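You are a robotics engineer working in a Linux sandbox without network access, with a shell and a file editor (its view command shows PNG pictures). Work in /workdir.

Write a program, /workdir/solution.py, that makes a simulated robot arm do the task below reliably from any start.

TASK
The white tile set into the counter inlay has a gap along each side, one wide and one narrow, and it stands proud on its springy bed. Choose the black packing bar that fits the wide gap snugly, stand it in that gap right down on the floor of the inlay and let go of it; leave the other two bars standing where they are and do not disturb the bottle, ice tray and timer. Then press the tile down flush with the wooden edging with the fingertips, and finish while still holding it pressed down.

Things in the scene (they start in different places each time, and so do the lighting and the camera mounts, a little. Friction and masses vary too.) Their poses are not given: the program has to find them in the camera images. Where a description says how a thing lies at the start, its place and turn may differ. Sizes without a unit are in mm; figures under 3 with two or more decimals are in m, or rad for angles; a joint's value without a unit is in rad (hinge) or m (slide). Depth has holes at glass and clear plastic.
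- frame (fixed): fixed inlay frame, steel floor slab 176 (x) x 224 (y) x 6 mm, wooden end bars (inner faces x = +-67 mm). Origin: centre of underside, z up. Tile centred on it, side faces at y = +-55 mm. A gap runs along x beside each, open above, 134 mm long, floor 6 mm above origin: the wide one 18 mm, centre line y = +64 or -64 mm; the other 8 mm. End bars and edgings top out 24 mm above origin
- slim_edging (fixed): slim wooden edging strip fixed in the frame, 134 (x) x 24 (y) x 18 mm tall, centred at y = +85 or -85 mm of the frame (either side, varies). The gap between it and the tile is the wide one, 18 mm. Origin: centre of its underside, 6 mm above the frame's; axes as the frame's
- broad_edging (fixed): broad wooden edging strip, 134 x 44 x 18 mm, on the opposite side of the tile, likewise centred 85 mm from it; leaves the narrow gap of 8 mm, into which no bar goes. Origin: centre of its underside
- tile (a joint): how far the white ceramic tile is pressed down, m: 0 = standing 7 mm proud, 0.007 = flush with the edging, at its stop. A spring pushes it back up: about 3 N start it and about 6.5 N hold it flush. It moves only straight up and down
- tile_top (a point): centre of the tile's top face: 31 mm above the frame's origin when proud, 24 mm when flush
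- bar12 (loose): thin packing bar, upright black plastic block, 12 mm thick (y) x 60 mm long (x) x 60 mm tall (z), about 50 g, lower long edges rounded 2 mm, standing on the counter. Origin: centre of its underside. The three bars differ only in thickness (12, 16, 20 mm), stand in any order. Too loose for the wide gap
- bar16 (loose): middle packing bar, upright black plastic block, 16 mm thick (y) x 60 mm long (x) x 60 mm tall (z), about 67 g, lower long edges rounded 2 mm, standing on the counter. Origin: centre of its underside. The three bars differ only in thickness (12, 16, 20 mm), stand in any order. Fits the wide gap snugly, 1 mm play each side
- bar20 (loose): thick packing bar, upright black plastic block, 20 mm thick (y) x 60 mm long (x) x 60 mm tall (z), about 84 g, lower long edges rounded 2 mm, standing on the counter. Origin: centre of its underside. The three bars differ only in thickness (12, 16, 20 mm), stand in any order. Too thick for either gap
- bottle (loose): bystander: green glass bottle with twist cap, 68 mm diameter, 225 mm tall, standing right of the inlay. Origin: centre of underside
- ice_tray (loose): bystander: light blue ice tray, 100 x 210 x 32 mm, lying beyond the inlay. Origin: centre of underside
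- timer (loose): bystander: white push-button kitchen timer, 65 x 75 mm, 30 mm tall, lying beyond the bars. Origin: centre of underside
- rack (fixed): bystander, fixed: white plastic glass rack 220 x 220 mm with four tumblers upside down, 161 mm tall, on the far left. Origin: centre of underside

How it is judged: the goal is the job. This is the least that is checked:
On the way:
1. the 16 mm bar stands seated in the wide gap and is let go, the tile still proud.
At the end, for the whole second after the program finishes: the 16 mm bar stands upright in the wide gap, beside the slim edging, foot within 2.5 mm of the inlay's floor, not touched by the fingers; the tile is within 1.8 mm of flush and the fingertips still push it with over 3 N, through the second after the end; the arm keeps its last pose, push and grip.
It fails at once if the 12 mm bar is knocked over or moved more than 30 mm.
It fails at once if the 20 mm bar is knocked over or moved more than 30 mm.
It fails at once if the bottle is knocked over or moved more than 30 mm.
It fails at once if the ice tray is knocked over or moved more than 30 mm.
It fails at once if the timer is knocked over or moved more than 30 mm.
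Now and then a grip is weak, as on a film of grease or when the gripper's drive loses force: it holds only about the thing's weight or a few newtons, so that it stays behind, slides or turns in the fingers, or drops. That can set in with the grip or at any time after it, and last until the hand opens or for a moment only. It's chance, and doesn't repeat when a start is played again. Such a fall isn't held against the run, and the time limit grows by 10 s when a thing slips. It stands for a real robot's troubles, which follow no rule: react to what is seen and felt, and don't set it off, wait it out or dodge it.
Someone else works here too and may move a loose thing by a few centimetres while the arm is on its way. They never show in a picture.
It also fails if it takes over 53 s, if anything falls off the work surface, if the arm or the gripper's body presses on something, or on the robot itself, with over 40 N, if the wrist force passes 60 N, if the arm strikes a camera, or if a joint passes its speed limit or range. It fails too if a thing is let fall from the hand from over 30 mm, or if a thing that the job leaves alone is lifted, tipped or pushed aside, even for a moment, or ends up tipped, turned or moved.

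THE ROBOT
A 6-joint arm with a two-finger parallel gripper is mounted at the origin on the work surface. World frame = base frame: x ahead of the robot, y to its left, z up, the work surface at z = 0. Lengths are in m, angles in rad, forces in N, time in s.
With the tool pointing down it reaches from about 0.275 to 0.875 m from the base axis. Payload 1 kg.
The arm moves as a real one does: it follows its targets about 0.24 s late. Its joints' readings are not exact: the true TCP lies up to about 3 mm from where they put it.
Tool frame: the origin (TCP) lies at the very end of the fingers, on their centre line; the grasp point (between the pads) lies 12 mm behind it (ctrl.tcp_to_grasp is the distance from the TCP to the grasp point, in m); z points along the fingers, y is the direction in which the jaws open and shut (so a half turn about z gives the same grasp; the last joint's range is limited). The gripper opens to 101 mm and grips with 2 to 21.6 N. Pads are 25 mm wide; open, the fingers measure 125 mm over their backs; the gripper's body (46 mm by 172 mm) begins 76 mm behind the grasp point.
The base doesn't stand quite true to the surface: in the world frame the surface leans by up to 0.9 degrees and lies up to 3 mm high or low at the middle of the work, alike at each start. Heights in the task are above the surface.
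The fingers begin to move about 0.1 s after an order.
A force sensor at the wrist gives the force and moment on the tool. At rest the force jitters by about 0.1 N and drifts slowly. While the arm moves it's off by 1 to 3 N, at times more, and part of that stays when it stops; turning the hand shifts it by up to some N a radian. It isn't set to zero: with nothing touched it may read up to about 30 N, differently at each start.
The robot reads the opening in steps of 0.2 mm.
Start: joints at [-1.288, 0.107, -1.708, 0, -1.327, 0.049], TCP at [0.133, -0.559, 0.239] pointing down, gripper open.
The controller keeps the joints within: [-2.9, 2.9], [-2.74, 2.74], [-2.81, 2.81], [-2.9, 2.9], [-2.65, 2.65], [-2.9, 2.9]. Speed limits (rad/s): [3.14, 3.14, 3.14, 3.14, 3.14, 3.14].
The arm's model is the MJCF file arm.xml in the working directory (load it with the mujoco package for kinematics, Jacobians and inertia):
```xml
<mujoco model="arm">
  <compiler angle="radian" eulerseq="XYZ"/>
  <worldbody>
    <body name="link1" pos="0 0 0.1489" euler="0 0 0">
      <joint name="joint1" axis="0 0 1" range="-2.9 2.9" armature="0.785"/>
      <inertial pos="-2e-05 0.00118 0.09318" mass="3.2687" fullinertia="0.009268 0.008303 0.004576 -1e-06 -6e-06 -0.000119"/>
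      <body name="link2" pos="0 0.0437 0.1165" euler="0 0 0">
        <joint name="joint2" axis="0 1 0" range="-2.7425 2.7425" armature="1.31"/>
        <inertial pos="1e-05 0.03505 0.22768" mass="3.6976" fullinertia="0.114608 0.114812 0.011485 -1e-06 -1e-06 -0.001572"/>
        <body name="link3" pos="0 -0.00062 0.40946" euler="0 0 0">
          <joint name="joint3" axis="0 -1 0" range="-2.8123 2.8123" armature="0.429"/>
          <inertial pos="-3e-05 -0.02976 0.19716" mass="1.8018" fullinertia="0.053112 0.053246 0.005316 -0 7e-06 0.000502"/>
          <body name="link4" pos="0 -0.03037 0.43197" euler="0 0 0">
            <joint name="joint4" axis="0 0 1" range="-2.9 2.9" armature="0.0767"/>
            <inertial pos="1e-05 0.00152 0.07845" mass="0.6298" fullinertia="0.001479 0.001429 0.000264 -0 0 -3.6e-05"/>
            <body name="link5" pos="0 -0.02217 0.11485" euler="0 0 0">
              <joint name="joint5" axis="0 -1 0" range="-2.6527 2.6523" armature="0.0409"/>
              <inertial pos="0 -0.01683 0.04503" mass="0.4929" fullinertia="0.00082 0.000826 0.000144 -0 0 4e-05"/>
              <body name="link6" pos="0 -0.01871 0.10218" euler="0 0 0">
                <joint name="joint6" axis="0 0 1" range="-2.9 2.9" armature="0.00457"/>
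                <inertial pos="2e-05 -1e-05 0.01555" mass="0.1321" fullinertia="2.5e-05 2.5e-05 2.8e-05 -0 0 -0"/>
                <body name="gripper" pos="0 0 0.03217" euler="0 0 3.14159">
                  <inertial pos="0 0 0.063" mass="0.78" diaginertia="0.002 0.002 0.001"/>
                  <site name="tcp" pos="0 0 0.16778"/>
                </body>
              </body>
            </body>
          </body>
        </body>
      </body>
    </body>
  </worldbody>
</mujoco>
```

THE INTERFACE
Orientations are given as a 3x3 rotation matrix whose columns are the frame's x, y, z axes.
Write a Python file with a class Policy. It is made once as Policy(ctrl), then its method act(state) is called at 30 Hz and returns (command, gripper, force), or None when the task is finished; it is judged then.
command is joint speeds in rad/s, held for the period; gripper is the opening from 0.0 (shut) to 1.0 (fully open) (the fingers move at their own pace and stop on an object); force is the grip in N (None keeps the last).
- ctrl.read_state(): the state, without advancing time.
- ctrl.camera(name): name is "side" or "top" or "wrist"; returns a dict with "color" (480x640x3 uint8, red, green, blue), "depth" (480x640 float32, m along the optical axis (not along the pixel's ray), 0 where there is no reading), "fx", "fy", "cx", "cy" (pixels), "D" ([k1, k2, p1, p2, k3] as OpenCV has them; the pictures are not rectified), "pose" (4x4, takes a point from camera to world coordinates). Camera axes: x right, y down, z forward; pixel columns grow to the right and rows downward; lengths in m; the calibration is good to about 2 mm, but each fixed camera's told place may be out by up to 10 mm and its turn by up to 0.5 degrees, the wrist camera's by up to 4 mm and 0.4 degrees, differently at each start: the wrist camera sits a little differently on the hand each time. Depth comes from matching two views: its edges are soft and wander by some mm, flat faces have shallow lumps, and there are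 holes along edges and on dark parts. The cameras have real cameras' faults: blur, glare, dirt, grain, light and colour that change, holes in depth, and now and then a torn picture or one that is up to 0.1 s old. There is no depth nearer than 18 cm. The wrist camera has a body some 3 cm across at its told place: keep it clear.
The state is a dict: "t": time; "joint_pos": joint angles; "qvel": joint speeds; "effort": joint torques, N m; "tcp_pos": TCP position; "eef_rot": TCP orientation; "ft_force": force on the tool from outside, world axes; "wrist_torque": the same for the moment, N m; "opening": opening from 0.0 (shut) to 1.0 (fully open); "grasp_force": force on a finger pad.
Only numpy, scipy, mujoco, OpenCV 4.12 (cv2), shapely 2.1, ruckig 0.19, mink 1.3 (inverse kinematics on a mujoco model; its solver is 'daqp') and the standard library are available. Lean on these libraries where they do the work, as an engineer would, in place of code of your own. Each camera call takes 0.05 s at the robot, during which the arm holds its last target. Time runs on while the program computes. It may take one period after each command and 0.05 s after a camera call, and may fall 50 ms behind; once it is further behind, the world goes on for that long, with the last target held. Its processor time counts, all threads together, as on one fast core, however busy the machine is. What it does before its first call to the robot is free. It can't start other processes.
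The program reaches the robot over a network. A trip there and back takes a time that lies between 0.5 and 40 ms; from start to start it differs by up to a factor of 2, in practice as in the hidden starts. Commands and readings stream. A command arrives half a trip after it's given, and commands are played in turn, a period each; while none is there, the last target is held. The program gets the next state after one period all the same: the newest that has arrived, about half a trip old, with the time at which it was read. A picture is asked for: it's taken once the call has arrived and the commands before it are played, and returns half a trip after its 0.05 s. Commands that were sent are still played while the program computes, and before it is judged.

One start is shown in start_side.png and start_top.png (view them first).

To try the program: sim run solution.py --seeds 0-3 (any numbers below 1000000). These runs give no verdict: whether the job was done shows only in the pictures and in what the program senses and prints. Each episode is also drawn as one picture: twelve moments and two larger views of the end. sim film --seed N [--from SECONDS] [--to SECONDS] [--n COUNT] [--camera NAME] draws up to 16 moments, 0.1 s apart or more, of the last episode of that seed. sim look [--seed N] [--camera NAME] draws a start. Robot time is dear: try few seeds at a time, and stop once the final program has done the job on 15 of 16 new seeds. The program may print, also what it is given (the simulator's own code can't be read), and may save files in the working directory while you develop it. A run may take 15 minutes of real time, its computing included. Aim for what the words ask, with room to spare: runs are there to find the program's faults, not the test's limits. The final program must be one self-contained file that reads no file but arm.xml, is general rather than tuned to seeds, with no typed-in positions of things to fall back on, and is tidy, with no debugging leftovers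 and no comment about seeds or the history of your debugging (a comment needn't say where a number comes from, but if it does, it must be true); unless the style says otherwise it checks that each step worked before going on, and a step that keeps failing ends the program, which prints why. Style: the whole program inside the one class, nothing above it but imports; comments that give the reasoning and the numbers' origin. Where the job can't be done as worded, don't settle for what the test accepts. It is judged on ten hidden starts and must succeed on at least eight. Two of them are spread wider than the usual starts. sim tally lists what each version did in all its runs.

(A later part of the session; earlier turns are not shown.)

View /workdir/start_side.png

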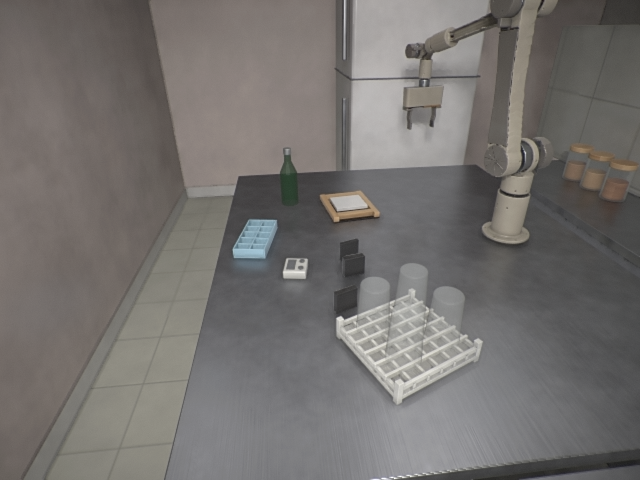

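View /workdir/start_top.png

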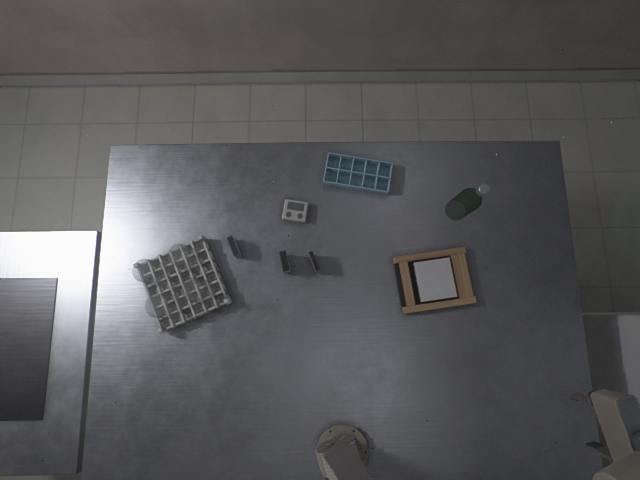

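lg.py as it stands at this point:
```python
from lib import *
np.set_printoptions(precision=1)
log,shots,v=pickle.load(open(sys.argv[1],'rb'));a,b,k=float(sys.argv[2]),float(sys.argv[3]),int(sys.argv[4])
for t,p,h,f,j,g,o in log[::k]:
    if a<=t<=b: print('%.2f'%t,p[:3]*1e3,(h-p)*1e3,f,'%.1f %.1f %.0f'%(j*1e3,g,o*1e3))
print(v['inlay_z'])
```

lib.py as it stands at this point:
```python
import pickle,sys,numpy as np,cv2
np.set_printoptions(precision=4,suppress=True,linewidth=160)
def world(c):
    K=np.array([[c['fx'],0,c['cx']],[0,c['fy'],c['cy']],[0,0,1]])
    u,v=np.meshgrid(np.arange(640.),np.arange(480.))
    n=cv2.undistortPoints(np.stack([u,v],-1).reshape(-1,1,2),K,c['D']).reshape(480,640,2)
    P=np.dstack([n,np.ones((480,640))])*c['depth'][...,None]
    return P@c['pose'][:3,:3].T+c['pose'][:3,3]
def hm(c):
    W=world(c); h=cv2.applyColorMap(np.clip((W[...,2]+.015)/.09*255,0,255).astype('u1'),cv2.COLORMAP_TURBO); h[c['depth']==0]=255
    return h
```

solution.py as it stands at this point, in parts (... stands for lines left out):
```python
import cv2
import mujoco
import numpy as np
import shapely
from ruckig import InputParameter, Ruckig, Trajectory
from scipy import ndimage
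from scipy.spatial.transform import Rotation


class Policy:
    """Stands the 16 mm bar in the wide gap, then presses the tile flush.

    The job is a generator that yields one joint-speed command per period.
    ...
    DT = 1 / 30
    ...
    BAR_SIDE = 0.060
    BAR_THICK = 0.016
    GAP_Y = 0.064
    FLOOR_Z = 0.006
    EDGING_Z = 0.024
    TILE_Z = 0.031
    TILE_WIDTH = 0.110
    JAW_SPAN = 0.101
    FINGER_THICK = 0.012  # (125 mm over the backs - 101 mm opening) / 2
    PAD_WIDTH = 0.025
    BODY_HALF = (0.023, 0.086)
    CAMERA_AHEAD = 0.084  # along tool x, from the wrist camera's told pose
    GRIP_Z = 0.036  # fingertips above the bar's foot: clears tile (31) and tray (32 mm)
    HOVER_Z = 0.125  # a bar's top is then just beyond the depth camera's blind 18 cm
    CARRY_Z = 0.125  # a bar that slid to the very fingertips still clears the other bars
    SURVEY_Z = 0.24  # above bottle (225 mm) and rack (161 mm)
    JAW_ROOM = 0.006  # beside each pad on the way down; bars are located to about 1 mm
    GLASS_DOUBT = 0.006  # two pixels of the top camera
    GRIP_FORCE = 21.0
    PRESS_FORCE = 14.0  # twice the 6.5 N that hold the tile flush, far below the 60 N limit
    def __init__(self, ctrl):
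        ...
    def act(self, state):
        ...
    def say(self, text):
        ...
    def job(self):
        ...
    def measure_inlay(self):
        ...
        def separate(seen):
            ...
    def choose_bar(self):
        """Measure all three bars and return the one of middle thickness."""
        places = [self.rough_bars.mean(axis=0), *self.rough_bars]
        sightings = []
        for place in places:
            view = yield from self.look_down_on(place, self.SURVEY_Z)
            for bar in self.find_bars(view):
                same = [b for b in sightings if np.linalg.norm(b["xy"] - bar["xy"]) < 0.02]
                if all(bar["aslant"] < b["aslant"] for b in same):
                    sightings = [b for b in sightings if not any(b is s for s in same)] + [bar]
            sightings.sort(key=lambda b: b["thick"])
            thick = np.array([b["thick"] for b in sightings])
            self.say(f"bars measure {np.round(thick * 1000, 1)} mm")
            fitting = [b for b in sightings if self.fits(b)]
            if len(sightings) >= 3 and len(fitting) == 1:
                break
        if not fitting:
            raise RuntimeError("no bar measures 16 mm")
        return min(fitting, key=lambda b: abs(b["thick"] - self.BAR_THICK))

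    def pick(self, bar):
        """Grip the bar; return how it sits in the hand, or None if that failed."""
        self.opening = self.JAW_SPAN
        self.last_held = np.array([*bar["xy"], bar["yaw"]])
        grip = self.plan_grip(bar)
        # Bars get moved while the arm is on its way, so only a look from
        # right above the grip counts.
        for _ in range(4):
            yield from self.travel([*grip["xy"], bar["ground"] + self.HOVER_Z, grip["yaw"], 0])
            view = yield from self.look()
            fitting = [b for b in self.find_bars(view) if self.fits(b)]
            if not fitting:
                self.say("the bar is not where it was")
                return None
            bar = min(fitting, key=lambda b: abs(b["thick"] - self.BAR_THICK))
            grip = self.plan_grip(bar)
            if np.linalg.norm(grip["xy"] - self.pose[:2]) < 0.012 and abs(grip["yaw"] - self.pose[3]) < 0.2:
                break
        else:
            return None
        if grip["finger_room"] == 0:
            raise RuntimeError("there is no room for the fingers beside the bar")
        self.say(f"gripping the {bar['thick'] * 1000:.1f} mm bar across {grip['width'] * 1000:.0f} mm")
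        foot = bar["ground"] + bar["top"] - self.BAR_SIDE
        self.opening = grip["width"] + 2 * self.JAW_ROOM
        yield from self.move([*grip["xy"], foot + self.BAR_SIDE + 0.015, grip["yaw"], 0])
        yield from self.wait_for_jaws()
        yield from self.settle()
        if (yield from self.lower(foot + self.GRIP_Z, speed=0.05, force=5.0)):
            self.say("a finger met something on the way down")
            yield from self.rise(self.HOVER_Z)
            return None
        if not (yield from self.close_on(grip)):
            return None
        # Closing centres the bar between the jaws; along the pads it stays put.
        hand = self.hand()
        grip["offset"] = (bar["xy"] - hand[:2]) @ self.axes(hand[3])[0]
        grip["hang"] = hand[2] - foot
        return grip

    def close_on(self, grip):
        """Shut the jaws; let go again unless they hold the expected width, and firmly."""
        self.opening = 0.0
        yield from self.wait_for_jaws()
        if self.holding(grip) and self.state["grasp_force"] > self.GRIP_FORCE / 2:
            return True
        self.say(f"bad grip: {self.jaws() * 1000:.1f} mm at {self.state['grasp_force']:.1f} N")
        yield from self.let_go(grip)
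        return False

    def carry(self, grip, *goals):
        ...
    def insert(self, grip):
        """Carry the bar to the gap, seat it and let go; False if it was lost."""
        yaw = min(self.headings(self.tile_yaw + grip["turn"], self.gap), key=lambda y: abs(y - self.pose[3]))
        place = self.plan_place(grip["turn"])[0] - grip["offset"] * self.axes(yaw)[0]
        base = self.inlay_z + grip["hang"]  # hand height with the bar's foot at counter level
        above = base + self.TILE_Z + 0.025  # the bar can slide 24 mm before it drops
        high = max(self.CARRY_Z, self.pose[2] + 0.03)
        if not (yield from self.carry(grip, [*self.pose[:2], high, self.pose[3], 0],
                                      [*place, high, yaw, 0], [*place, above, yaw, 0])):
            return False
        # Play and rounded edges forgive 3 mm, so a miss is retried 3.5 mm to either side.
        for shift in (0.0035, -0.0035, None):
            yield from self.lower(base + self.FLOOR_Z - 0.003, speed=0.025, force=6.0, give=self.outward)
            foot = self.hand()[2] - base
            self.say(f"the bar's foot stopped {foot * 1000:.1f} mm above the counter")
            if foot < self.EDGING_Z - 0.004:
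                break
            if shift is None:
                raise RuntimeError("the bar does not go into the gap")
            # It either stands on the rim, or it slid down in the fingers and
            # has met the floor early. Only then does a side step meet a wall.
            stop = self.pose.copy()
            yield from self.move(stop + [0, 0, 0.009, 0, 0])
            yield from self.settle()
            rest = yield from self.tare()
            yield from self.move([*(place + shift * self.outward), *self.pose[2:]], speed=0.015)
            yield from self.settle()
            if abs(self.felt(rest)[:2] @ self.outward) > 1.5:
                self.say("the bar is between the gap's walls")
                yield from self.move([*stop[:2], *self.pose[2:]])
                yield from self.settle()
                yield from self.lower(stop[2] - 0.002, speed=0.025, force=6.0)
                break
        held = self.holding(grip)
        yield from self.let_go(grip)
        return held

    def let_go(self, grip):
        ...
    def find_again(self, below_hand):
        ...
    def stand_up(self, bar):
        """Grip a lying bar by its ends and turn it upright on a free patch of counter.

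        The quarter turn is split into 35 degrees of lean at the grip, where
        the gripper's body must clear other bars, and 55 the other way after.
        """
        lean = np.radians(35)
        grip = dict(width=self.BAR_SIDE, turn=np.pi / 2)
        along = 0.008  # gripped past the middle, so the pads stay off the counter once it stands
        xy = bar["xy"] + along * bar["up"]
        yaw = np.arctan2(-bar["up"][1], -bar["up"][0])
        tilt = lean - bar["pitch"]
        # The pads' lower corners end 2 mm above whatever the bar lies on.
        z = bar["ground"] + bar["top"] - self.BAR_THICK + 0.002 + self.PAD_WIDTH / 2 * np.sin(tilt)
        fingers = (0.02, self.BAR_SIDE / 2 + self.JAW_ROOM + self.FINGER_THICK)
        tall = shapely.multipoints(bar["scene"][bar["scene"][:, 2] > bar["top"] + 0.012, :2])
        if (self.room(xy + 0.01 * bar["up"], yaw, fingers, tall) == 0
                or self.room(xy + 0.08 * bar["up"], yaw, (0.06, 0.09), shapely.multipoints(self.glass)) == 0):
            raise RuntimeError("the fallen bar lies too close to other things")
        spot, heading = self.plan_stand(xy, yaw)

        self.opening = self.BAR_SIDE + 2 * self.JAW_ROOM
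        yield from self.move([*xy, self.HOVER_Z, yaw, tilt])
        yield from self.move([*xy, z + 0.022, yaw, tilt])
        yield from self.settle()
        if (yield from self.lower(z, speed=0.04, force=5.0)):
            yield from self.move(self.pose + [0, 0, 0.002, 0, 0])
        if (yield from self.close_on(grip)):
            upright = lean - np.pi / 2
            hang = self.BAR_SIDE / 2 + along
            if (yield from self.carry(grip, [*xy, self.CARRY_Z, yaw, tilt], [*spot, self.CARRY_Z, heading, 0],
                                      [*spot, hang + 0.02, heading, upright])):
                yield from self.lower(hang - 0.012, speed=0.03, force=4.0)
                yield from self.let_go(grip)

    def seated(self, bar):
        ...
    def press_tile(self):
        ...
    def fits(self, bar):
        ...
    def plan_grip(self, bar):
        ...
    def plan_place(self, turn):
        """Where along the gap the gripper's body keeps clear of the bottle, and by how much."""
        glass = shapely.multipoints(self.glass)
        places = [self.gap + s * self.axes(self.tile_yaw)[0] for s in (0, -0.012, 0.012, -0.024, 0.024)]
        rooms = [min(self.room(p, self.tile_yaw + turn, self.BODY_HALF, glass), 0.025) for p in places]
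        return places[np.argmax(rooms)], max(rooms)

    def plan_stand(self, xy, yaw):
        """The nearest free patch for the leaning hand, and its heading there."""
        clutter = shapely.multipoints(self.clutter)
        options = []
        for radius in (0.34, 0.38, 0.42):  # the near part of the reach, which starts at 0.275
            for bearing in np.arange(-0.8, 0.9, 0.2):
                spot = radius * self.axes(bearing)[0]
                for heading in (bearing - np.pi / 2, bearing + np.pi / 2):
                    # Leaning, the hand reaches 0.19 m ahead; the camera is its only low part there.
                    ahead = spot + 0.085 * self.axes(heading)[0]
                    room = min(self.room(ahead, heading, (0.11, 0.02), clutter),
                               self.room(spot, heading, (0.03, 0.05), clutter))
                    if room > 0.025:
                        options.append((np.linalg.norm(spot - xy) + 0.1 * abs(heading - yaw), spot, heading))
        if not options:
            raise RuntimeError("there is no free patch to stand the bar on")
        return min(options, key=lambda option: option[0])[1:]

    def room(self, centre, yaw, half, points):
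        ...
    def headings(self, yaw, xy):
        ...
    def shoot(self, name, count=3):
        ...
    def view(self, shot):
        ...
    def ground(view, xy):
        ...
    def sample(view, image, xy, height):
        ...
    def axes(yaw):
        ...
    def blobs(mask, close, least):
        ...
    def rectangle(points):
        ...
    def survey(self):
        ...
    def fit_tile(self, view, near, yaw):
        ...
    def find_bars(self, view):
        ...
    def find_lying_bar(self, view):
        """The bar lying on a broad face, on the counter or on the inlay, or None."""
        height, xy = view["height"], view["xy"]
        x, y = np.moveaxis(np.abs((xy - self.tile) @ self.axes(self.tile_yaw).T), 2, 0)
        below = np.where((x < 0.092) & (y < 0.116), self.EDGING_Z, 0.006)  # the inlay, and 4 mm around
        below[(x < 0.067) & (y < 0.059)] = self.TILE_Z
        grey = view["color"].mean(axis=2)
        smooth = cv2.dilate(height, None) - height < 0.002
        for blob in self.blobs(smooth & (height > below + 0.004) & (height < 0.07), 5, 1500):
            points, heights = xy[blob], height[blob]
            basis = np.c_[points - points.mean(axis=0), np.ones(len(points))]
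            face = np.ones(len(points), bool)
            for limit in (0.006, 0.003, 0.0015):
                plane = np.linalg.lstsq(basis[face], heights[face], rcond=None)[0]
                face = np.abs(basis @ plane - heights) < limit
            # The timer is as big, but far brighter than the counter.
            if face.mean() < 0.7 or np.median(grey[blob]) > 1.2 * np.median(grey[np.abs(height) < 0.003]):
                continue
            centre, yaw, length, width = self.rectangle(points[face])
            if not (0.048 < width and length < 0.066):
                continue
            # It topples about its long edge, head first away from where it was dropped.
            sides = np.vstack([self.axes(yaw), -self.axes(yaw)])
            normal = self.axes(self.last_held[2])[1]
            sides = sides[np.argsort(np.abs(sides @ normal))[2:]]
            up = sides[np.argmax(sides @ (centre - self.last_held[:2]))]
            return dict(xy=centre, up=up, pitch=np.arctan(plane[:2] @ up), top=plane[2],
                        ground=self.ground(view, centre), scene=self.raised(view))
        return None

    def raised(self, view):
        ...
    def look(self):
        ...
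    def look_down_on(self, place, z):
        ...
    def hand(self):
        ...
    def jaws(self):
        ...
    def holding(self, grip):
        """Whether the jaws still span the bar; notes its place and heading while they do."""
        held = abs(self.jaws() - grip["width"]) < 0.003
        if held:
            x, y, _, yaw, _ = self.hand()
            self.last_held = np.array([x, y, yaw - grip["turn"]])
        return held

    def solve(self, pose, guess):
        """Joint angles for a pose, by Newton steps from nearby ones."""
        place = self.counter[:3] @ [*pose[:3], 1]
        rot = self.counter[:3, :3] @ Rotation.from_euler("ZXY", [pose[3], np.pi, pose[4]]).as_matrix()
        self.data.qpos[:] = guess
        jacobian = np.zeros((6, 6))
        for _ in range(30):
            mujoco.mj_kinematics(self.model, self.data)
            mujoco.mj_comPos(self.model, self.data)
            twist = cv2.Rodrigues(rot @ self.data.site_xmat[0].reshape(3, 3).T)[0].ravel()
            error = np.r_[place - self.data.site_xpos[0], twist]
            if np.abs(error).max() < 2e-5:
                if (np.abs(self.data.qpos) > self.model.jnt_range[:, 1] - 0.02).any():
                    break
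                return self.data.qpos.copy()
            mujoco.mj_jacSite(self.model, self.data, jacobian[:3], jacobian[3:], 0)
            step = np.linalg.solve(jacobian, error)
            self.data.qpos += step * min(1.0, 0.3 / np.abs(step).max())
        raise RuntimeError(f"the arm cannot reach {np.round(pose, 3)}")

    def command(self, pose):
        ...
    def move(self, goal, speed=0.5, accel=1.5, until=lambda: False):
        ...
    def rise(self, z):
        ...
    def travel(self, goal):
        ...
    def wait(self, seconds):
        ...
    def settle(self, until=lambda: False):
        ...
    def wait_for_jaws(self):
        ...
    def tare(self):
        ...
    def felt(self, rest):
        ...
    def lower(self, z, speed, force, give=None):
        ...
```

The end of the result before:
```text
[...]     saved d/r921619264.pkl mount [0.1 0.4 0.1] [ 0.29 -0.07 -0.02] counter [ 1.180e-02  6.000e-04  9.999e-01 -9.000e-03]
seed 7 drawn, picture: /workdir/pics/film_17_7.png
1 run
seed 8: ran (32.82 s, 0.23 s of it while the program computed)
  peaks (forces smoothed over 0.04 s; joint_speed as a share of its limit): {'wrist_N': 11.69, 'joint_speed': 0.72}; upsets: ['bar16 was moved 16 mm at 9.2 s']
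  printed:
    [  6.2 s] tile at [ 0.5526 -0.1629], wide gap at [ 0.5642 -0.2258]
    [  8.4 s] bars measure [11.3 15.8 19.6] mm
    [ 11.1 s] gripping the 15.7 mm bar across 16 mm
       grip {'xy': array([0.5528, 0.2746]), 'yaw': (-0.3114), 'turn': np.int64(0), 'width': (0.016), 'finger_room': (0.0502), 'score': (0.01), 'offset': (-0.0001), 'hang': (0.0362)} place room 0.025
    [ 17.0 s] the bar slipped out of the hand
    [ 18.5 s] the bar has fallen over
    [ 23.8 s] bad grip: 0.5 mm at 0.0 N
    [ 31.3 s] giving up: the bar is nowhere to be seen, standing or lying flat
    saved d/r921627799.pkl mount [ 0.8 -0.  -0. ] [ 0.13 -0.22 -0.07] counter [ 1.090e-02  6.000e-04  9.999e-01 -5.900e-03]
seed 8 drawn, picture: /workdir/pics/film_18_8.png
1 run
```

```bash
cd /workdir; python lg.py d/r921596037.pkl 13.3 14.8 2; python lg.py d/r921627799.pkl 16.2 24 6;  python lg.py d/r921612115.pkl 18.4 23.4 5; sim film --seed 8 --from 16.4 --to 26 --n 16 --camera wrist; python -c "
from lib import *
log,shots,v=pickle.load(open('d/r921627799.pkl','rb'));print(v['last_held'])
S=[s[1] for s in shots if s[0]>17]
cv2.imwrite('m.png',np.hstack([np.vstack([c['color'][...,::-1],hm(c)]) for c in S[:3]]))"
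```

View /workdir/m.png

View /workdir/pics/part_2_8.png

```text
13.36 [609.4 201.9  37.4] [0.1 0.  0.4 0.8 0.1] [-7.5 -1.1 -2.5] 27.0 0.0 0
13.43 [609.4 201.9  37.4] [0.1 0.  0.3 0.8 0.1] [-7.2 -0.9 -2.4] 20.2 0.0 0
13.49 [609.4 201.9  37.4] [0.1 0.1 0.2 0.8 0.1] [-7.3 -1.  -1.7] 15.9 21.0 0
13.56 [609.4 201.9  37.4] [0.1 0.1 0.2 0.8 0. ] [-7.2 -1.1 -2.3] 15.9 21.0 0
13.62 [609.4 201.9  37.8] [ 0.1  0.1 -0.2  0.8  0.1] [-7.2 -1.  -2.3] 15.9 21.0 0
13.69 [609.4 201.9  40.5] [ 0.2  0.1 -2.9  0.8  0. ] [-7.2 -1.  -2.2] 16.0 8.4 0
13.76 [609.4 201.9  46.7] [ 0.2  0.1 -9.1  0.8  0.1] [-7.3 -1.1 -2.3] 16.0 6.2 0
13.82 [609.4 201.9  56.5] [  0.    0.  -18.9   0.8  -0. ] [-6.7 -1.1 -3.1] 16.0 6.1 0
13.89 [609.4 201.9  69.7] [ -1.8  -0.7 -31.4   0.6  -1.4] [-7.1 -1.1 -4. ] 16.0 6.1 0
13.96 [609.4 201.9  84.7] [ -2.8  -1.1 -43.    0.6  -2.1] [-7.8 -1.3 -3.9] 16.0 6.1 0
14.03 [609.4 201.9  99.1] [ -2.9  -1.1 -50.1   0.5  -2.2] [-8.7 -1.2 -3.6] 16.0 6.1 0
14.09 [609.4 201.9 110.8] [ -2.   -0.8 -51.1   0.5  -1.5] [-6.   0.2 -4.3] 15.9 6.1 0
14.16 [609.4 201.9 110.8] [ -0.4  -0.3 -37.9   0.5  -0.4] [-6.5 -0.4 -3.2] 5.6 0.0 0
14.22 [609.4 201.9 110.8] [  1.4   0.4 -24.1   0.6   1. ] [-7.5 -1.5 -2. ] 1.3 0.0 0
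14.29 [609.4 201.9 110.8] [  2.9   0.8 -13.1   0.6   2.3] [-7.8 -1.6 -2.8] 0.5 0.0 0
14.36 [609.4 201.9 110.8] [ 2.5  0.7 -7.1  0.5  2.1] [-7.5 -1.5 -1.8] 0.5 0.0 0
14.43 [609.4 201.9 110.9] [ 1.   0.1 -5.   0.4  0.8] [-7.1 -1.9 -2. ] 0.5 0.0 101
14.49 [609.4 201.9 112.1] [-0.2 -0.3 -5.5  0.3 -0.1] [-7.8 -1.6 -2.3] 0.5 0.0 101
14.56 [609.4 201.9 116. ] [-0.5 -0.5 -8.4  0.3 -0.3] [-7.1 -1.6 -2.3] 1.5 0.0 101
14.62 [609.4 201.9 120.9] [ -0.5  -0.5 -12.    0.4  -0.4] [-7.3 -1.1 -2.2] 8.3 0.0 101
14.69 [609.4 201.9 124.2] [ -0.7  -0.6 -13.8   0.3  -0.6] [-7.6 -1.2 -3.2] 17.2 0.0 101
14.76 [609.4 201.9 125. ] [ -0.8  -0.6 -12.    0.4  -0.7] [-7.3 -2.  -2.8] 26.5 0.0 101
-9.986874003620391e-07
16.23 [558.9   5.9 125. ] [  0.6  81.6   1.9 -79.8   2.5] [ 6.  -0.1  6.1] 17.5 0.0 0
16.43 [560.3 -54.1 125. ] [  0.6  81.8   2.  -80.1   2.7] [5.4 1.4 4.3] 17.9 0.0 0
16.63 [ 561.7 -114.   125. ] [ -0.1  82.    1.8 -80.1   2.4] [5.4 0.7 5.4] 13.9 0.0 0
16.83 [ 561.7 -114.   125. ] [  0.6  26.1   1.6 -30.    2.2] [ 6.6 -0.7  5.7] 0.5 0.0 0
17.03 [ 560.9 -113.7  127.3] [ 0.8  5.3 -1.1 -2.6  1.6] [6.2 0.9 6.4] 0.5 0.0 101
17.23 [ 546.6 -107.6  169. ] [ 13.1  -4.2 -41.9  89.3  -2.4] [6.2 1.1 6. ] 17.2 0.0 101
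17.43 [526.7 -99.1 227.4] [ 24.1 -10.  -69.3 152.5  -1.2] [7.7 1.3 6.2] 45.7 0.0 101
17.63 [522.4 -97.3 240. ] [ 13.1  -4.9 -31.3  76.8   3.9] [5.  0.8 7.9] 74.3 0.0 101
17.83 [522.4 -97.3 240. ] [ 3.9 -1.2 -6.1 21.1  4.8] [5.8 1.3 5.9] 99.1 0.0 101
18.03 [522.4 -97.3 240. ] [ 0.3 -0.2 -2.4  5.2 -0.8] [5.4 0.9 5.9] 100.9 0.0 101
18.23 [522.4 -97.3 240. ] [-0.1 -0.1 -1.1  1.6 -1.2] [5.6 0.4 5.7] 101.1 0.0 101
18.43 [522.4 -97.3 240. ] [-0.1 -0.  -0.4  0.9 -0.6] [5.8 0.4 5.4] 101.1 0.0 101
18.89 [522.  -93.4 236.7] [  0.4  -3.9   3.3  42.7 -17.5] [5.6 0.8 5.7] 97.1 0.0 72
19.09 [520.4 -76.8 222.6] [  2.9 -17.7  15.9 187.1 -74. ] [ 4.6 -0.3  6.4] 73.9 0.0 72
19.29 [518.3 -54.5 203.7] [   3.6  -27.8   24.4  293.1 -119. ] [5.2 0.2 6.4] 72.0 0.0 72
19.49 [516.2 -32.2 184.8] [   3.1  -30.6   26.8  321.9 -134.6] [3.3 1.3 6.2] 72.0 0.0 72
19.69 [514.   -9.8 165.9] [   2.5  -31.2   27.1  327.  -141.5] [1.1 2.5 8.2] 72.0 0.0 72
19.89 [511.9  12.5 147. ] [   2.8  -30.4   27.3  329.3 -147.7] [0.2 1.1 9. ] 72.0 0.0 72
20.09 [510.1  31.6 130.7] [   2.   -26.7   22.8  297.3 -139.7] [-0.2  3.   9.1] 72.0 0.0 72
20.29 [509.4  38.4 125.1] [  2.2 -13.   11.2 159.9 -81. ] [-0.7  3.4  8.4] 72.0 0.0 72
20.49 [509.4  38.4 119.2] [  1.6  -2.2   7.6  46.7 -28. ] [-2.1  4.3  7.5] 72.0 0.0 72
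20.69 [509.4  38.4  68.9] [ 2.1  0.4 51.6 11.4 -9.2] [-0.7  3.7  8.5] 72.0 0.0 72
20.89 [509.4  38.4  29.3] [ 2.8  1.  55.2  2.9 -4.3] [-0.8  4.3  7.7] 72.0 0.0 72
21.09 [509.4  38.4  27.7] [ 0.4  0.4 16.4  1.3 -0.2] [-1.4  3.8  6.3] 72.0 0.0 72
21.29 [509.4  38.4  27.7] [ 1.   0.6  4.5  1.4 -0.7] [-0.8  3.3  7.6] 72.0 0.0 72
21.49 [509.4  38.4  27.7] [ 0.8  0.5  1.6  1.2 -0.9] [-1.   3.3  7.1] 72.0 0.0 72
21.69 [509.4  38.4  27.7] [ 0.4  0.3  0.6  0.9 -0.5] [-1.1  3.8  7.2] 72.0 0.0 72
21.89 [509.4  38.4  27.7] [ 0.1  0.1  0.2  0.7 -0.2] [-1.2  3.4  7.6] 72.0 0.0 72
22.09 [509.4  38.4  23.1] [ 0.1  0.   4.7  0.6 -0.1] [-1.2  3.4  7.6] 72.0 0.0 72
22.29 [509.4  38.4  15.1] [ 0.2  0.1  9.4  0.7 -0.3] [-1.4  3.1  7.6] 72.0 0.0 72
22.49 [509.4  38.4  20.8] [ 0.1 -0.5  0.   2.8  5.1] [-2.3  5.4 14.8] 72.0 3.8 72
22.69 [509.4  38.4  20.8] [ 0.4 -0.9 -0.1  3.9  7.2] [-2.9  4.9 16.2] 72.0 4.3 72
22.89 [509.4  38.4  22.8] [ 0.3 -0.8 -1.8  2.7  3.9] [-1.8  3.  11.3] 72.0 1.9 0
23.09 [509.4  38.4  22.8] [-0.8 -0.1 -1.7 -0.4  0.2] [-2.4  3.9  9.7] 64.2 1.1 0
23.29 [509.4  38.4  22.8] [-0.7 -0.  -1.4 -0.6 -1. ] [-1.7  3.8  7.8] 36.4 0.3 0
23.49 [509.4  38.4  22.8] [-0.3 -0.2 -0.8 -0.2 -0.8] [-0.9  3.2  7.4] 7.8 0.0 0
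23.69 [509.4  38.4  22.8] [-0.3 -0.3 -0.4  0.1 -0.1] [-1.2  3.4  7.3] 0.5 0.0 0
23.89 [509.4  38.4  22.8] [-0.4 -0.3 -0.3  0.2  0.1] [-1.3  3.2  7.4] 1.5 0.0 64
-3.9068329749276967e-07
18.49 [635.3 -89.9  58.4] [ 2.3 -0.6 -0.1  1.3  5.3] [-9.   8.6  5.8] 15.6 21.0 0
18.66 [635.3 -89.9  66.6] [ 2.1 -0.5 -8.1  1.2  5.1] [-7.1  8.2  2.8] 15.6 21.0 0
18.82 [635.3 -89.9  67.3] [-2.6  0.3 -8.4  0.5 -6.6] [-8.6  9.  -0.2] 15.6 21.0 0
18.99 [635.3 -89.9  67.3] [-1.5  0.2 -3.4  0.7 -3.1] [-8.2  8.7  0.8] 15.6 21.0 0
19.16 [635.3 -89.9  67.3] [-1.2  0.2 -1.7  0.6 -2.3] [-8.3  8.7  0.3] 15.6 21.0 0
19.32 [635.3 -89.9  67.3] [-0.4  0.  -0.5  0.6 -0.6] [-7.8  8.7  0.4] 15.6 21.0 0
19.49 [635.3 -89.9  67.3] [-0.2 -0.  -0.3  0.6 -0.4] [-7.9  8.6  0.5] 15.6 21.0 0
19.66 [635.4 -87.9  67.3] [-0.2 -2.  -0.1  0.7 -0.1] [-7.8  8.8  0.4] 15.6 21.0 0
19.82 [635.5 -86.4  67.3] [-0.2 -2.8  0.   0.3 -0. ] [-7.7  8.4  0.3] 15.6 21.0 0
19.99 [635.5 -86.4  67.3] [-0.  -1.9  0.2  0.1  0. ] [-8.   7.9  0.4] 15.6 21.0 0
20.16 [635.5 -86.4  67.3] [ 0.  -1.6  0.2  0.2 -0. ] [-8.1  7.5  0.2] 15.6 21.0 0
20.32 [635.5 -86.4  65.5] [ 0.  -1.4  2.1  0.3 -0. ] [-8.5  6.8  0.2] 15.6 21.0 0
20.49 [635.5 -86.4  61.3] [ 0.2 -1.3  6.3  0.4  0.5] [-9.1  6.4  1.3] 15.6 21.1 0
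20.66 [635.5 -86.4  57.2] [ 1.3 -1.3  8.1  0.4  3.7] [-8.4  5.6  0.9] 15.6 21.1 0
20.82 [635.5 -86.5  53. ] [ 1.2 -1.1  7.9  0.5  3.1] [-8.5  4.7  2.1] 15.6 21.1 0
20.99 [635.5 -86.8  48.8] [ 1.1 -0.9  9.6  0.8  2. ] [-9.7  4.6  5.8] 15.6 21.1 0
21.16 [635.5 -86.8  58.4] [ 1.2 -1.  -0.   1.   1.3] [-11.5   4.7   9.6] 15.6 21.1 0
21.32 [635.5 -86.8  60.7] [ 1.1 -0.9 -2.3  1.   2.4] [-9.4  4.2  5.3] 15.6 21.1 0
21.49 [635.5 -86.8  67.4] [ 1.  -0.8 -8.9  0.7  2.9] [-7.2  3.7  1.3] 15.6 21.1 0
21.66 [635.5 -86.8  67.4] [-2.1 -0.4 -6.5  0.5 -4.8] [-7.8  3.7 -0.5] 15.6 21.2 0
21.82 [635.5 -86.8  67.4] [-2.8 -0.1 -3.8  0.6 -6.3] [-7.9  3.9 -1.2] 15.6 21.2 0
21.99 [635.5 -86.8  67.4] [-2.2 -0.1 -1.9  0.7 -5.4] [-9.   4.1 -1.2] 15.6 21.2 0
22.16 [635.5 -86.8  67.4] [-1.7 -0.1 -1.1  0.8 -4.3] [-9.6  3.9 -0.8] 15.6 21.2 0
22.32 [635.5 -86.8  67.4] [-1.7 -0.1 -1.1  0.8 -4.3] [-9.6  3.8 -0.8] 15.6 21.2 0
22.49 [635.4 -88.3  67.4] [-1.6  1.5 -1.1  0.8 -4.3] [-9.3  3.9 -0.9] 15.6 21.2 0
22.66 [635.2 -90.8  67.4] [-1.5  3.9 -1.1  1.5 -4.3] [-9.5  4.1 -1.3] 15.6 21.2 0
22.82 [635.1 -93.2  67.4] [-0.5  5.8 -0.2  1.5 -2.3] [-9.2  5.6 -0.3] 15.6 21.1 0
22.99 [635.1 -93.4  67.4] [0.8 5.  0.5 1.7 1.4] [-8.7  7.8  0.4] 15.6 21.0 0
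23.16 [635.1 -93.4  67.4] [1.7 3.8 1.2 2.9 3.8] [-8.2  8.5  0.3] 15.6 21.0 0
23.32 [635.1 -93.3  67.4] [1.4 2.4 1.1 1.2 3.2] [-8.1  9.3  0.6] 15.6 21.0 0
1.0934647669964204e-06
picture: /workdir/pics/part_2_8.png
[ 0.5615 -0.0321 -0.0087]
```

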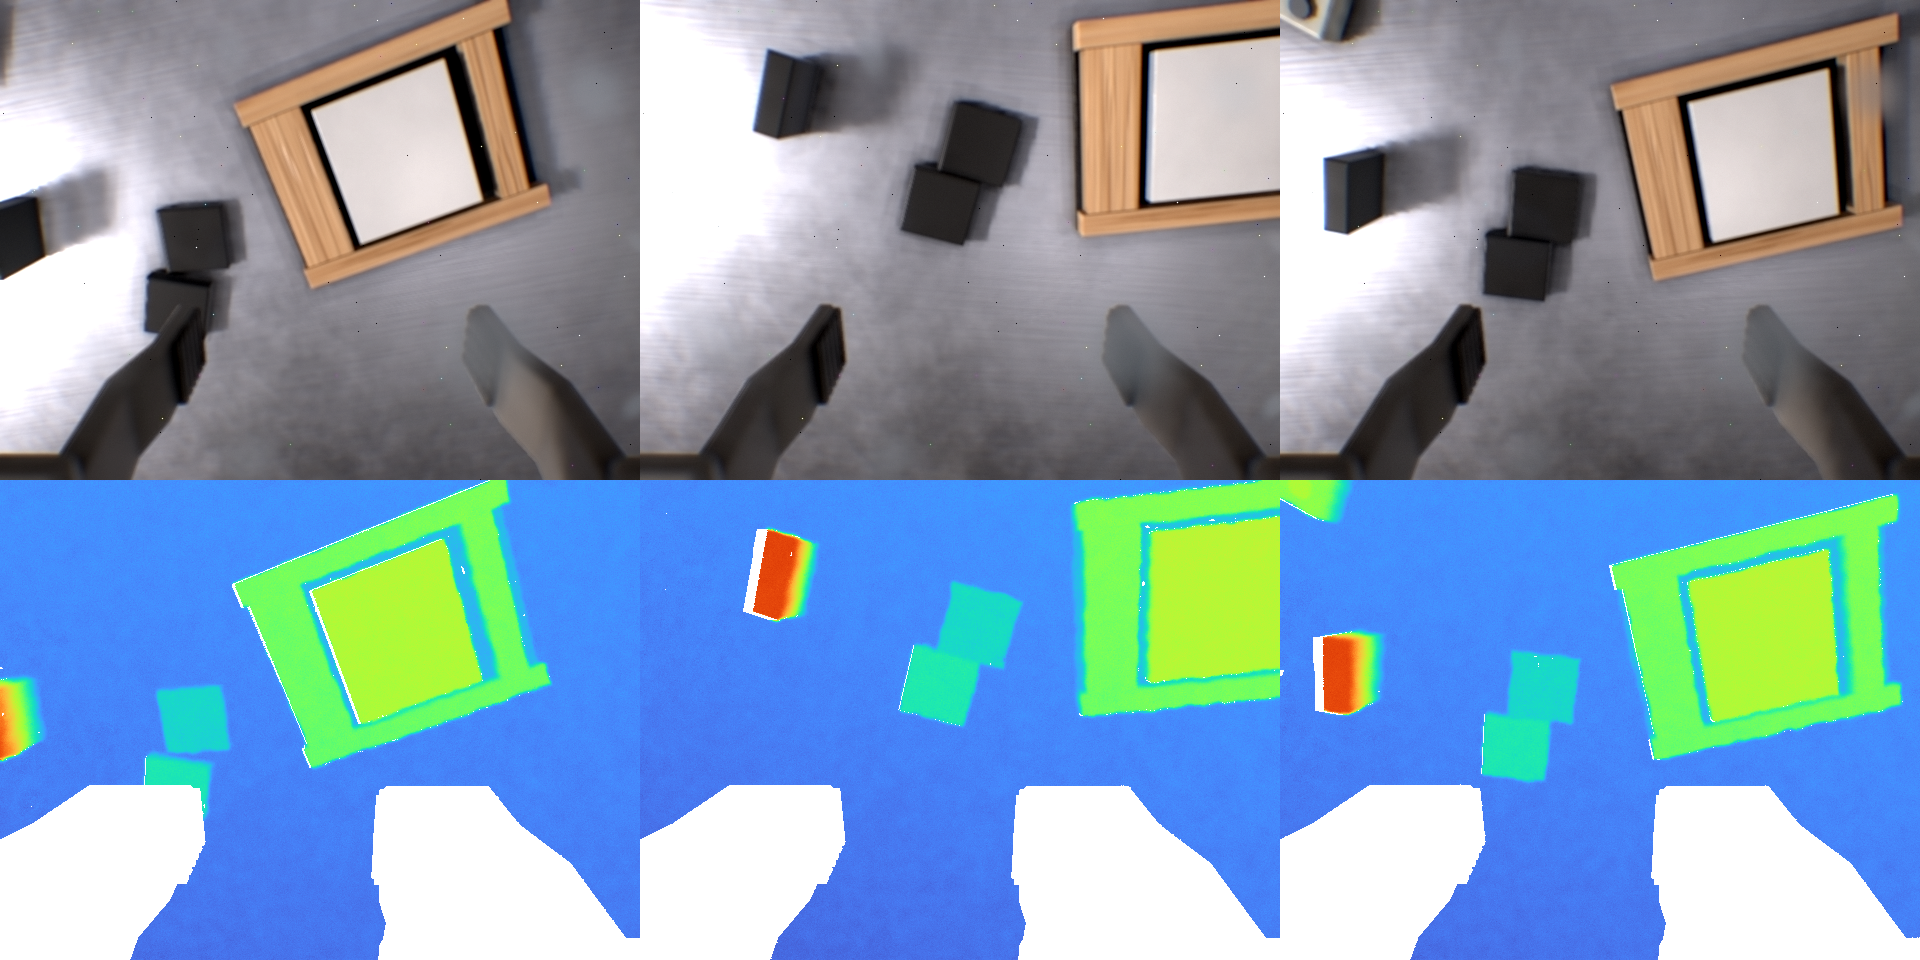

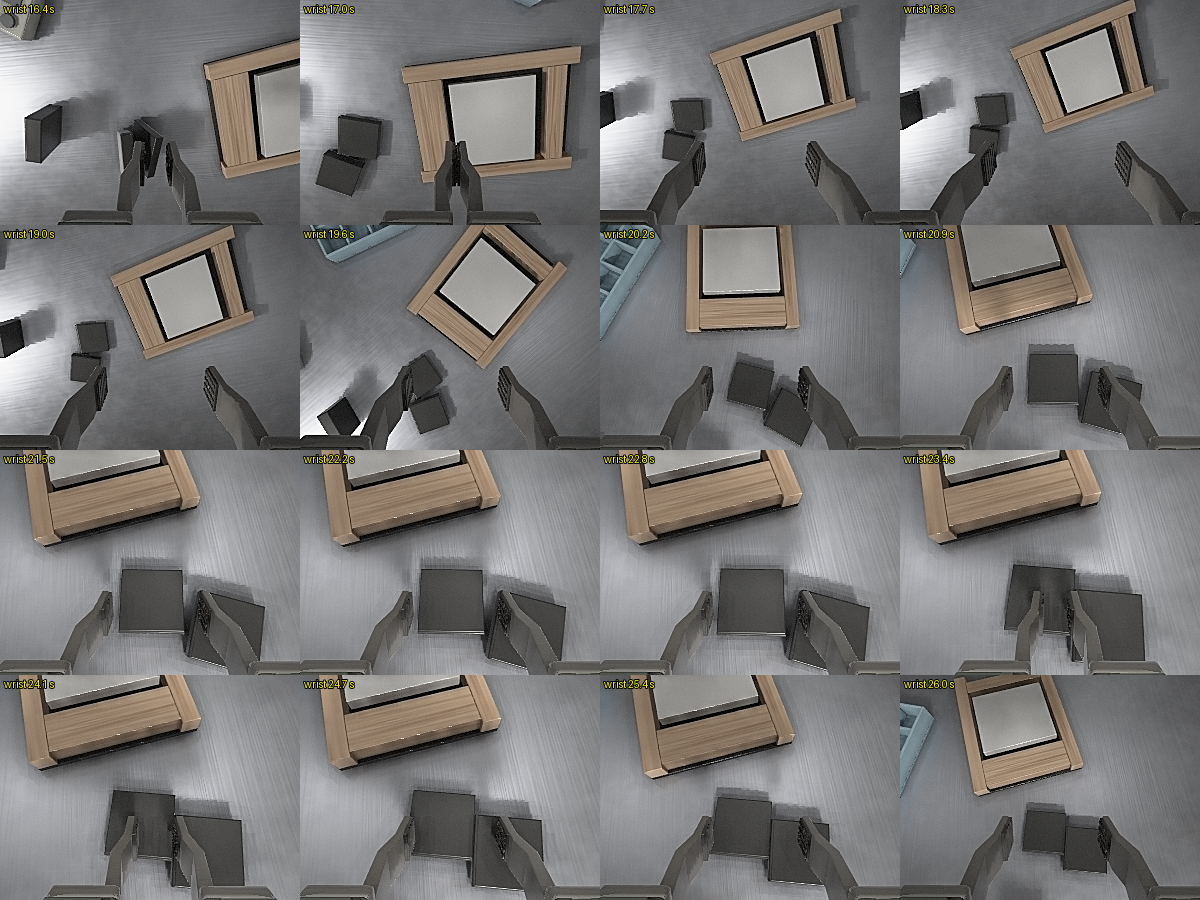

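```bash
cd /workdir; python - <<'E'
s=open('solution.py').read()
def rep(a,b):
    global s
    assert s.count(a)==1,a
    s=s.replace(a,b)
def between(a,b,new):
    global s
    i=s.index(a);j=s.index(b,i);s=s[:i]+new+s[j:]
rep("from scipy.spatial.transform","from scipy.spatial import KDTree\nfrom scipy.spatial.transform")
between('''        places = [self.rough_bars.mean''','''            view = yield from self.look_down_on(place, self.SURVEY_Z)
            for bar''','''        place, unvisited, sightings = self.rough_bars.mean(axis=0), list(self.rough_bars), []
        while True:
''')
rep('''            if len(sightings) >= 3 and len(fitting) == 1:
                break
''','''            if (len(sightings) >= 3 and len(fitting) == 1) or not unvisited:
                break
            # Next, look straight down where the pictures have shown least.
            unvisited.sort(key=lambda p: min([np.linalg.norm(b["xy"] - p) for b in sightings], default=0))
            place = unvisited.pop()
''')
rep('''            yield from self.travel([*grip["xy"], bar["ground"] + self.HOVER_Z, grip["yaw"], 0])
''','''            hover = bar["ground"] + bar["top"] - self.BAR_SIDE + self.HOVER_Z
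            yield from self.travel([*grip["xy"], hover, grip["yaw"], 0])
''')
rep('''        if self.holding(grip) and self.state["grasp_force"] > self.GRIP_FORCE / 2:
''','''        if self.firm(grip):
''')
between('''        high = max(self.CARRY_Z''','''        # Play and rounded''','''        start = self.pose.copy()
        yield from self.move([*start[:2], self.CARRY_Z, start[3], 0], speed=0.3, accel=0.8,
                             until=lambda: not self.firm(grip))
        if self.holding(grip) and not self.firm(grip):
            self.say("the grip went weak: putting the bar back")
            yield from self.lower(start[2], speed=0.06, force=6.0)
            yield from self.let_go(grip)
            return False
        route = [[*via, self.CARRY_Z, (start[3] + yaw) / 2, 0] for via in self.plan_detour(start[:2], place)]
        if not (yield from self.carry(grip, *route, [*place, self.CARRY_Z, yaw, 0], [*place, above, yaw, 0])):
            return False
''')
rep('''        if (yield from self.lower(z, speed=0.04, force=5.0)):
            yield from''','''        if (yield from self.lower(z, speed=0.04, force=5.0)):
            if self.pose[2] > z + 0.007:  # more than the camera's 4 mm of doubt and the 2 mm left
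                raise RuntimeError("something blocks the fingers beside the fallen bar")
            yield from''')
rep('''            if not (0.048 < width and length < 0.066):
                continue
''','''            # Soft edges shrink the face. Flat on the counter, its height is its thickness.
            if not (0.048 < width and length < 0.066) or (plane[2] < 0.022 and not self.fits(dict(thick=plane[2]))):
                continue
''')
rep('''    def plan_stand(self''','''    def plan_detour(self, start, goal):
        """No or one waypoint, so that a bar that slips out does not land on other things."""
        x, y = np.abs(self.axes(self.tile_yaw) @ (self.clutter - self.tile).T)
        inlay = (x < 0.105) & (y < 0.13)  # half of 176 x 224 mm, plus the top camera's blur
        things = KDTree(self.clutter[~inlay & (np.linalg.norm(self.clutter - start, axis=1) > 0.035)])
        glass = shapely.multipoints(self.glass)

        def cost(vias):
            route = shapely.LineString([start, *vias, goal])
            samples = shapely.get_coordinates(route.interpolate(np.linspace(0, route.length, 60)))
            # A falling bar can reach its own height and a skid from the path.
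            risky = np.mean(things.query(samples)[0] < 0.07) * route.length
            return route.length + 4 * risky + 0.1 * len(vias)

        vias = [start + reach * self.axes(angle)[0]
                for reach in (0.08, 0.13, 0.18) for angle in np.arange(0, 2 * np.pi, np.pi / 8)]
        # Within comfortable reach, and with the gripper's body clear of the glass.
        return min([[]] + [[via] for via in vias if 0.33 < np.linalg.norm(via) < 0.75
                           and self.room(via, 0, (0.11, 0.11), glass) > 0], key=cost)

    def plan_stand(self''')
rep('''    def solve(self''','''    def firm(self, grip):
        return self.holding(grip) and self.state["grasp_force"] > self.GRIP_FORCE / 2

    def solve(self''')
open('solution.py','w').write(s)
d=open('dev_tail.py').read()
d=d.replace("    def act(","""    def plan_detour(s,a,b):
        t=time.process_time();r=super().plan_detour(a,b); print('   detour',a,r,b,round(time.process_time()-t,3)); return r
    def act(""")
open('dev_tail.py','w').write(d)
E
cat > inj_drop.py <<'E'

class Policy(Policy):
    t0=None; dropped=False
    def insert(s,g):
        if s.t0 is None: s.t0=s.state['t']
        return (yield from super().insert(g))
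    def act(s,st):
        r=super().act(st)
        if r is not None and s.t0 is not None and T0<st['t']-s.t0<T0+T1: return r[0],.0175/.101,r[2]
        return r
E
t(){ cat solution.py dev_tail.py $1 > dev.py; echo "$2" >> dev.py; sim run dev.py --seeds $3| sed 's/np.float64//g'; }
t inj_drop.py "T0,T1=2.2,.15" 8,12
```

```text
seed 8: ran (49.29 s, 0.16 s of it while the program computed)
  peaks (forces smoothed over 0.04 s; joint_speed as a share of its limit): {'wrist_N': 15.62, 'joint_speed': 0.72}; upsets: ['bar16 was moved 16 mm at 9.2 s']
  printed:
    [  6.2 s] tile at [ 0.5526 -0.1629], wide gap at [ 0.5642 -0.2258]
    [  8.4 s] bars measure [11.2 15.5 19.4] mm
    [ 11.1 s] gripping the 15.9 mm bar across 16 mm
       grip {'xy': array([0.553 , 0.2745]), 'yaw': (-0.3094), 'turn': np.int64(0), 'width': (0.016), 'finger_room': (0.0502), 'score': (0.01), 'offset': (-0.0001), 'hang': (0.0362)} place room 0.025
       detour [0.55296786 0.27447638] [array([0.68024708, 0.14719716])] [ 0.56425296 -0.22579939] 0.024
    [ 17.2 s] the bar slipped out of the hand
    [ 20.4 s] gripping the 15.4 mm bar across 16 mm
       grip {'xy': array([0.5752, 0.1248]), 'yaw': (-0.3024), 'turn': np.int64(0), 'width': (0.016), 'finger_room': (0.0147), 'score': (0.01), 'offset': (-0.0001), 'hang': (0.0362)} place room 0.025
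    [ 23.8 s] the grip went weak: putting the bar back
    [ 29.1 s] gripping the 15.8 mm bar across 16 mm
       grip {'xy': array([0.575 , 0.1244]), 'yaw': (-0.309), 'turn': np.int64(0), 'width': (0.016), 'finger_room': (0.0149), 'score': (0.01), 'offset': (-0.0001), 'hang': (0.0362)} place room 0.025
       detour [0.57504736 0.12441612] [array([0.64895772, 0.09380144])] [ 0.5642561  -0.22579881] 0.02
    [ 39.4 s] the bar's foot stopped 5.3 mm above the counter
    [ 42.2 s] the bar stands in the wide gap, foot -0.2 mm off the floor
    [ 48.0 s] holding the tile 7.0 mm down with 14.6 N
    saved d/r921644394.pkl mount [ 0.9 -0.  -0. ] [ 0.13 -0.22 -0.07] counter [ 1.090e-02  6.000e-04  9.999e-01 -5.900e-03]
seed 12: ran (39.49 s, 0.16 s of it while the program computed)
  peaks (forces smoothed over 0.04 s; joint_speed as a share of its limit): {'wrist_N': 15.32, 'joint_speed': 0.72}
  printed:
    [  6.2 s] tile at [ 0.5481 -0.1703], wide gap at [ 0.5364 -0.2332]
    [  8.4 s] bars measure [11.2 15.4 19.8] mm
    [ 10.1 s] gripping the 15.4 mm bar across 16 mm
       grip {'xy': array([0.5601, 0.2538]), 'yaw': (0.1299), 'turn': np.int64(0), 'width': (0.016), 'finger_room': (0.058), 'score': (0.01), 'offset': (-0.0001), 'hang': (0.0362)} place room 0.025
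       detour [0.56009309 0.25380491] [array([0.68737231, 0.12652569])] [ 0.53652916 -0.2332556 ] 0.02
    [ 16.2 s] the bar slipped out of the hand
    [ 19.4 s] gripping the 15.2 mm bar across 16 mm
       grip {'xy': array([0.5894, 0.107 ]), 'yaw': (-0.3106), 'turn': np.int64(0), 'width': (0.016), 'finger_room': (0.0296), 'score': (0.01), 'offset': (-0.0001), 'hang': (0.0362)} place room 0.025
       detour [0.58940126 0.10700547] [array([0.66940126, 0.10700547])] [ 0.53650642 -0.23325138] 0.018
    [ 29.7 s] the bar's foot stopped 6.0 mm above the counter
    [ 32.5 s] the bar stands in the wide gap, foot +0.3 mm off the floor
    [ 38.2 s] holding the tile 7.1 mm down with 14.9 N
    saved d/r921644393.pkl mount [-1.2  1.6  0.5] [0.11 0.16 0.05] counter [ 1.080e-02  7.000e-04  9.999e-01 -6.500e-03]
seed 8 drawn, picture: /workdir/pics/film_20_8.png
seed 12 drawn, picture: /workdir/pics/film_20_12.png
2 run
```

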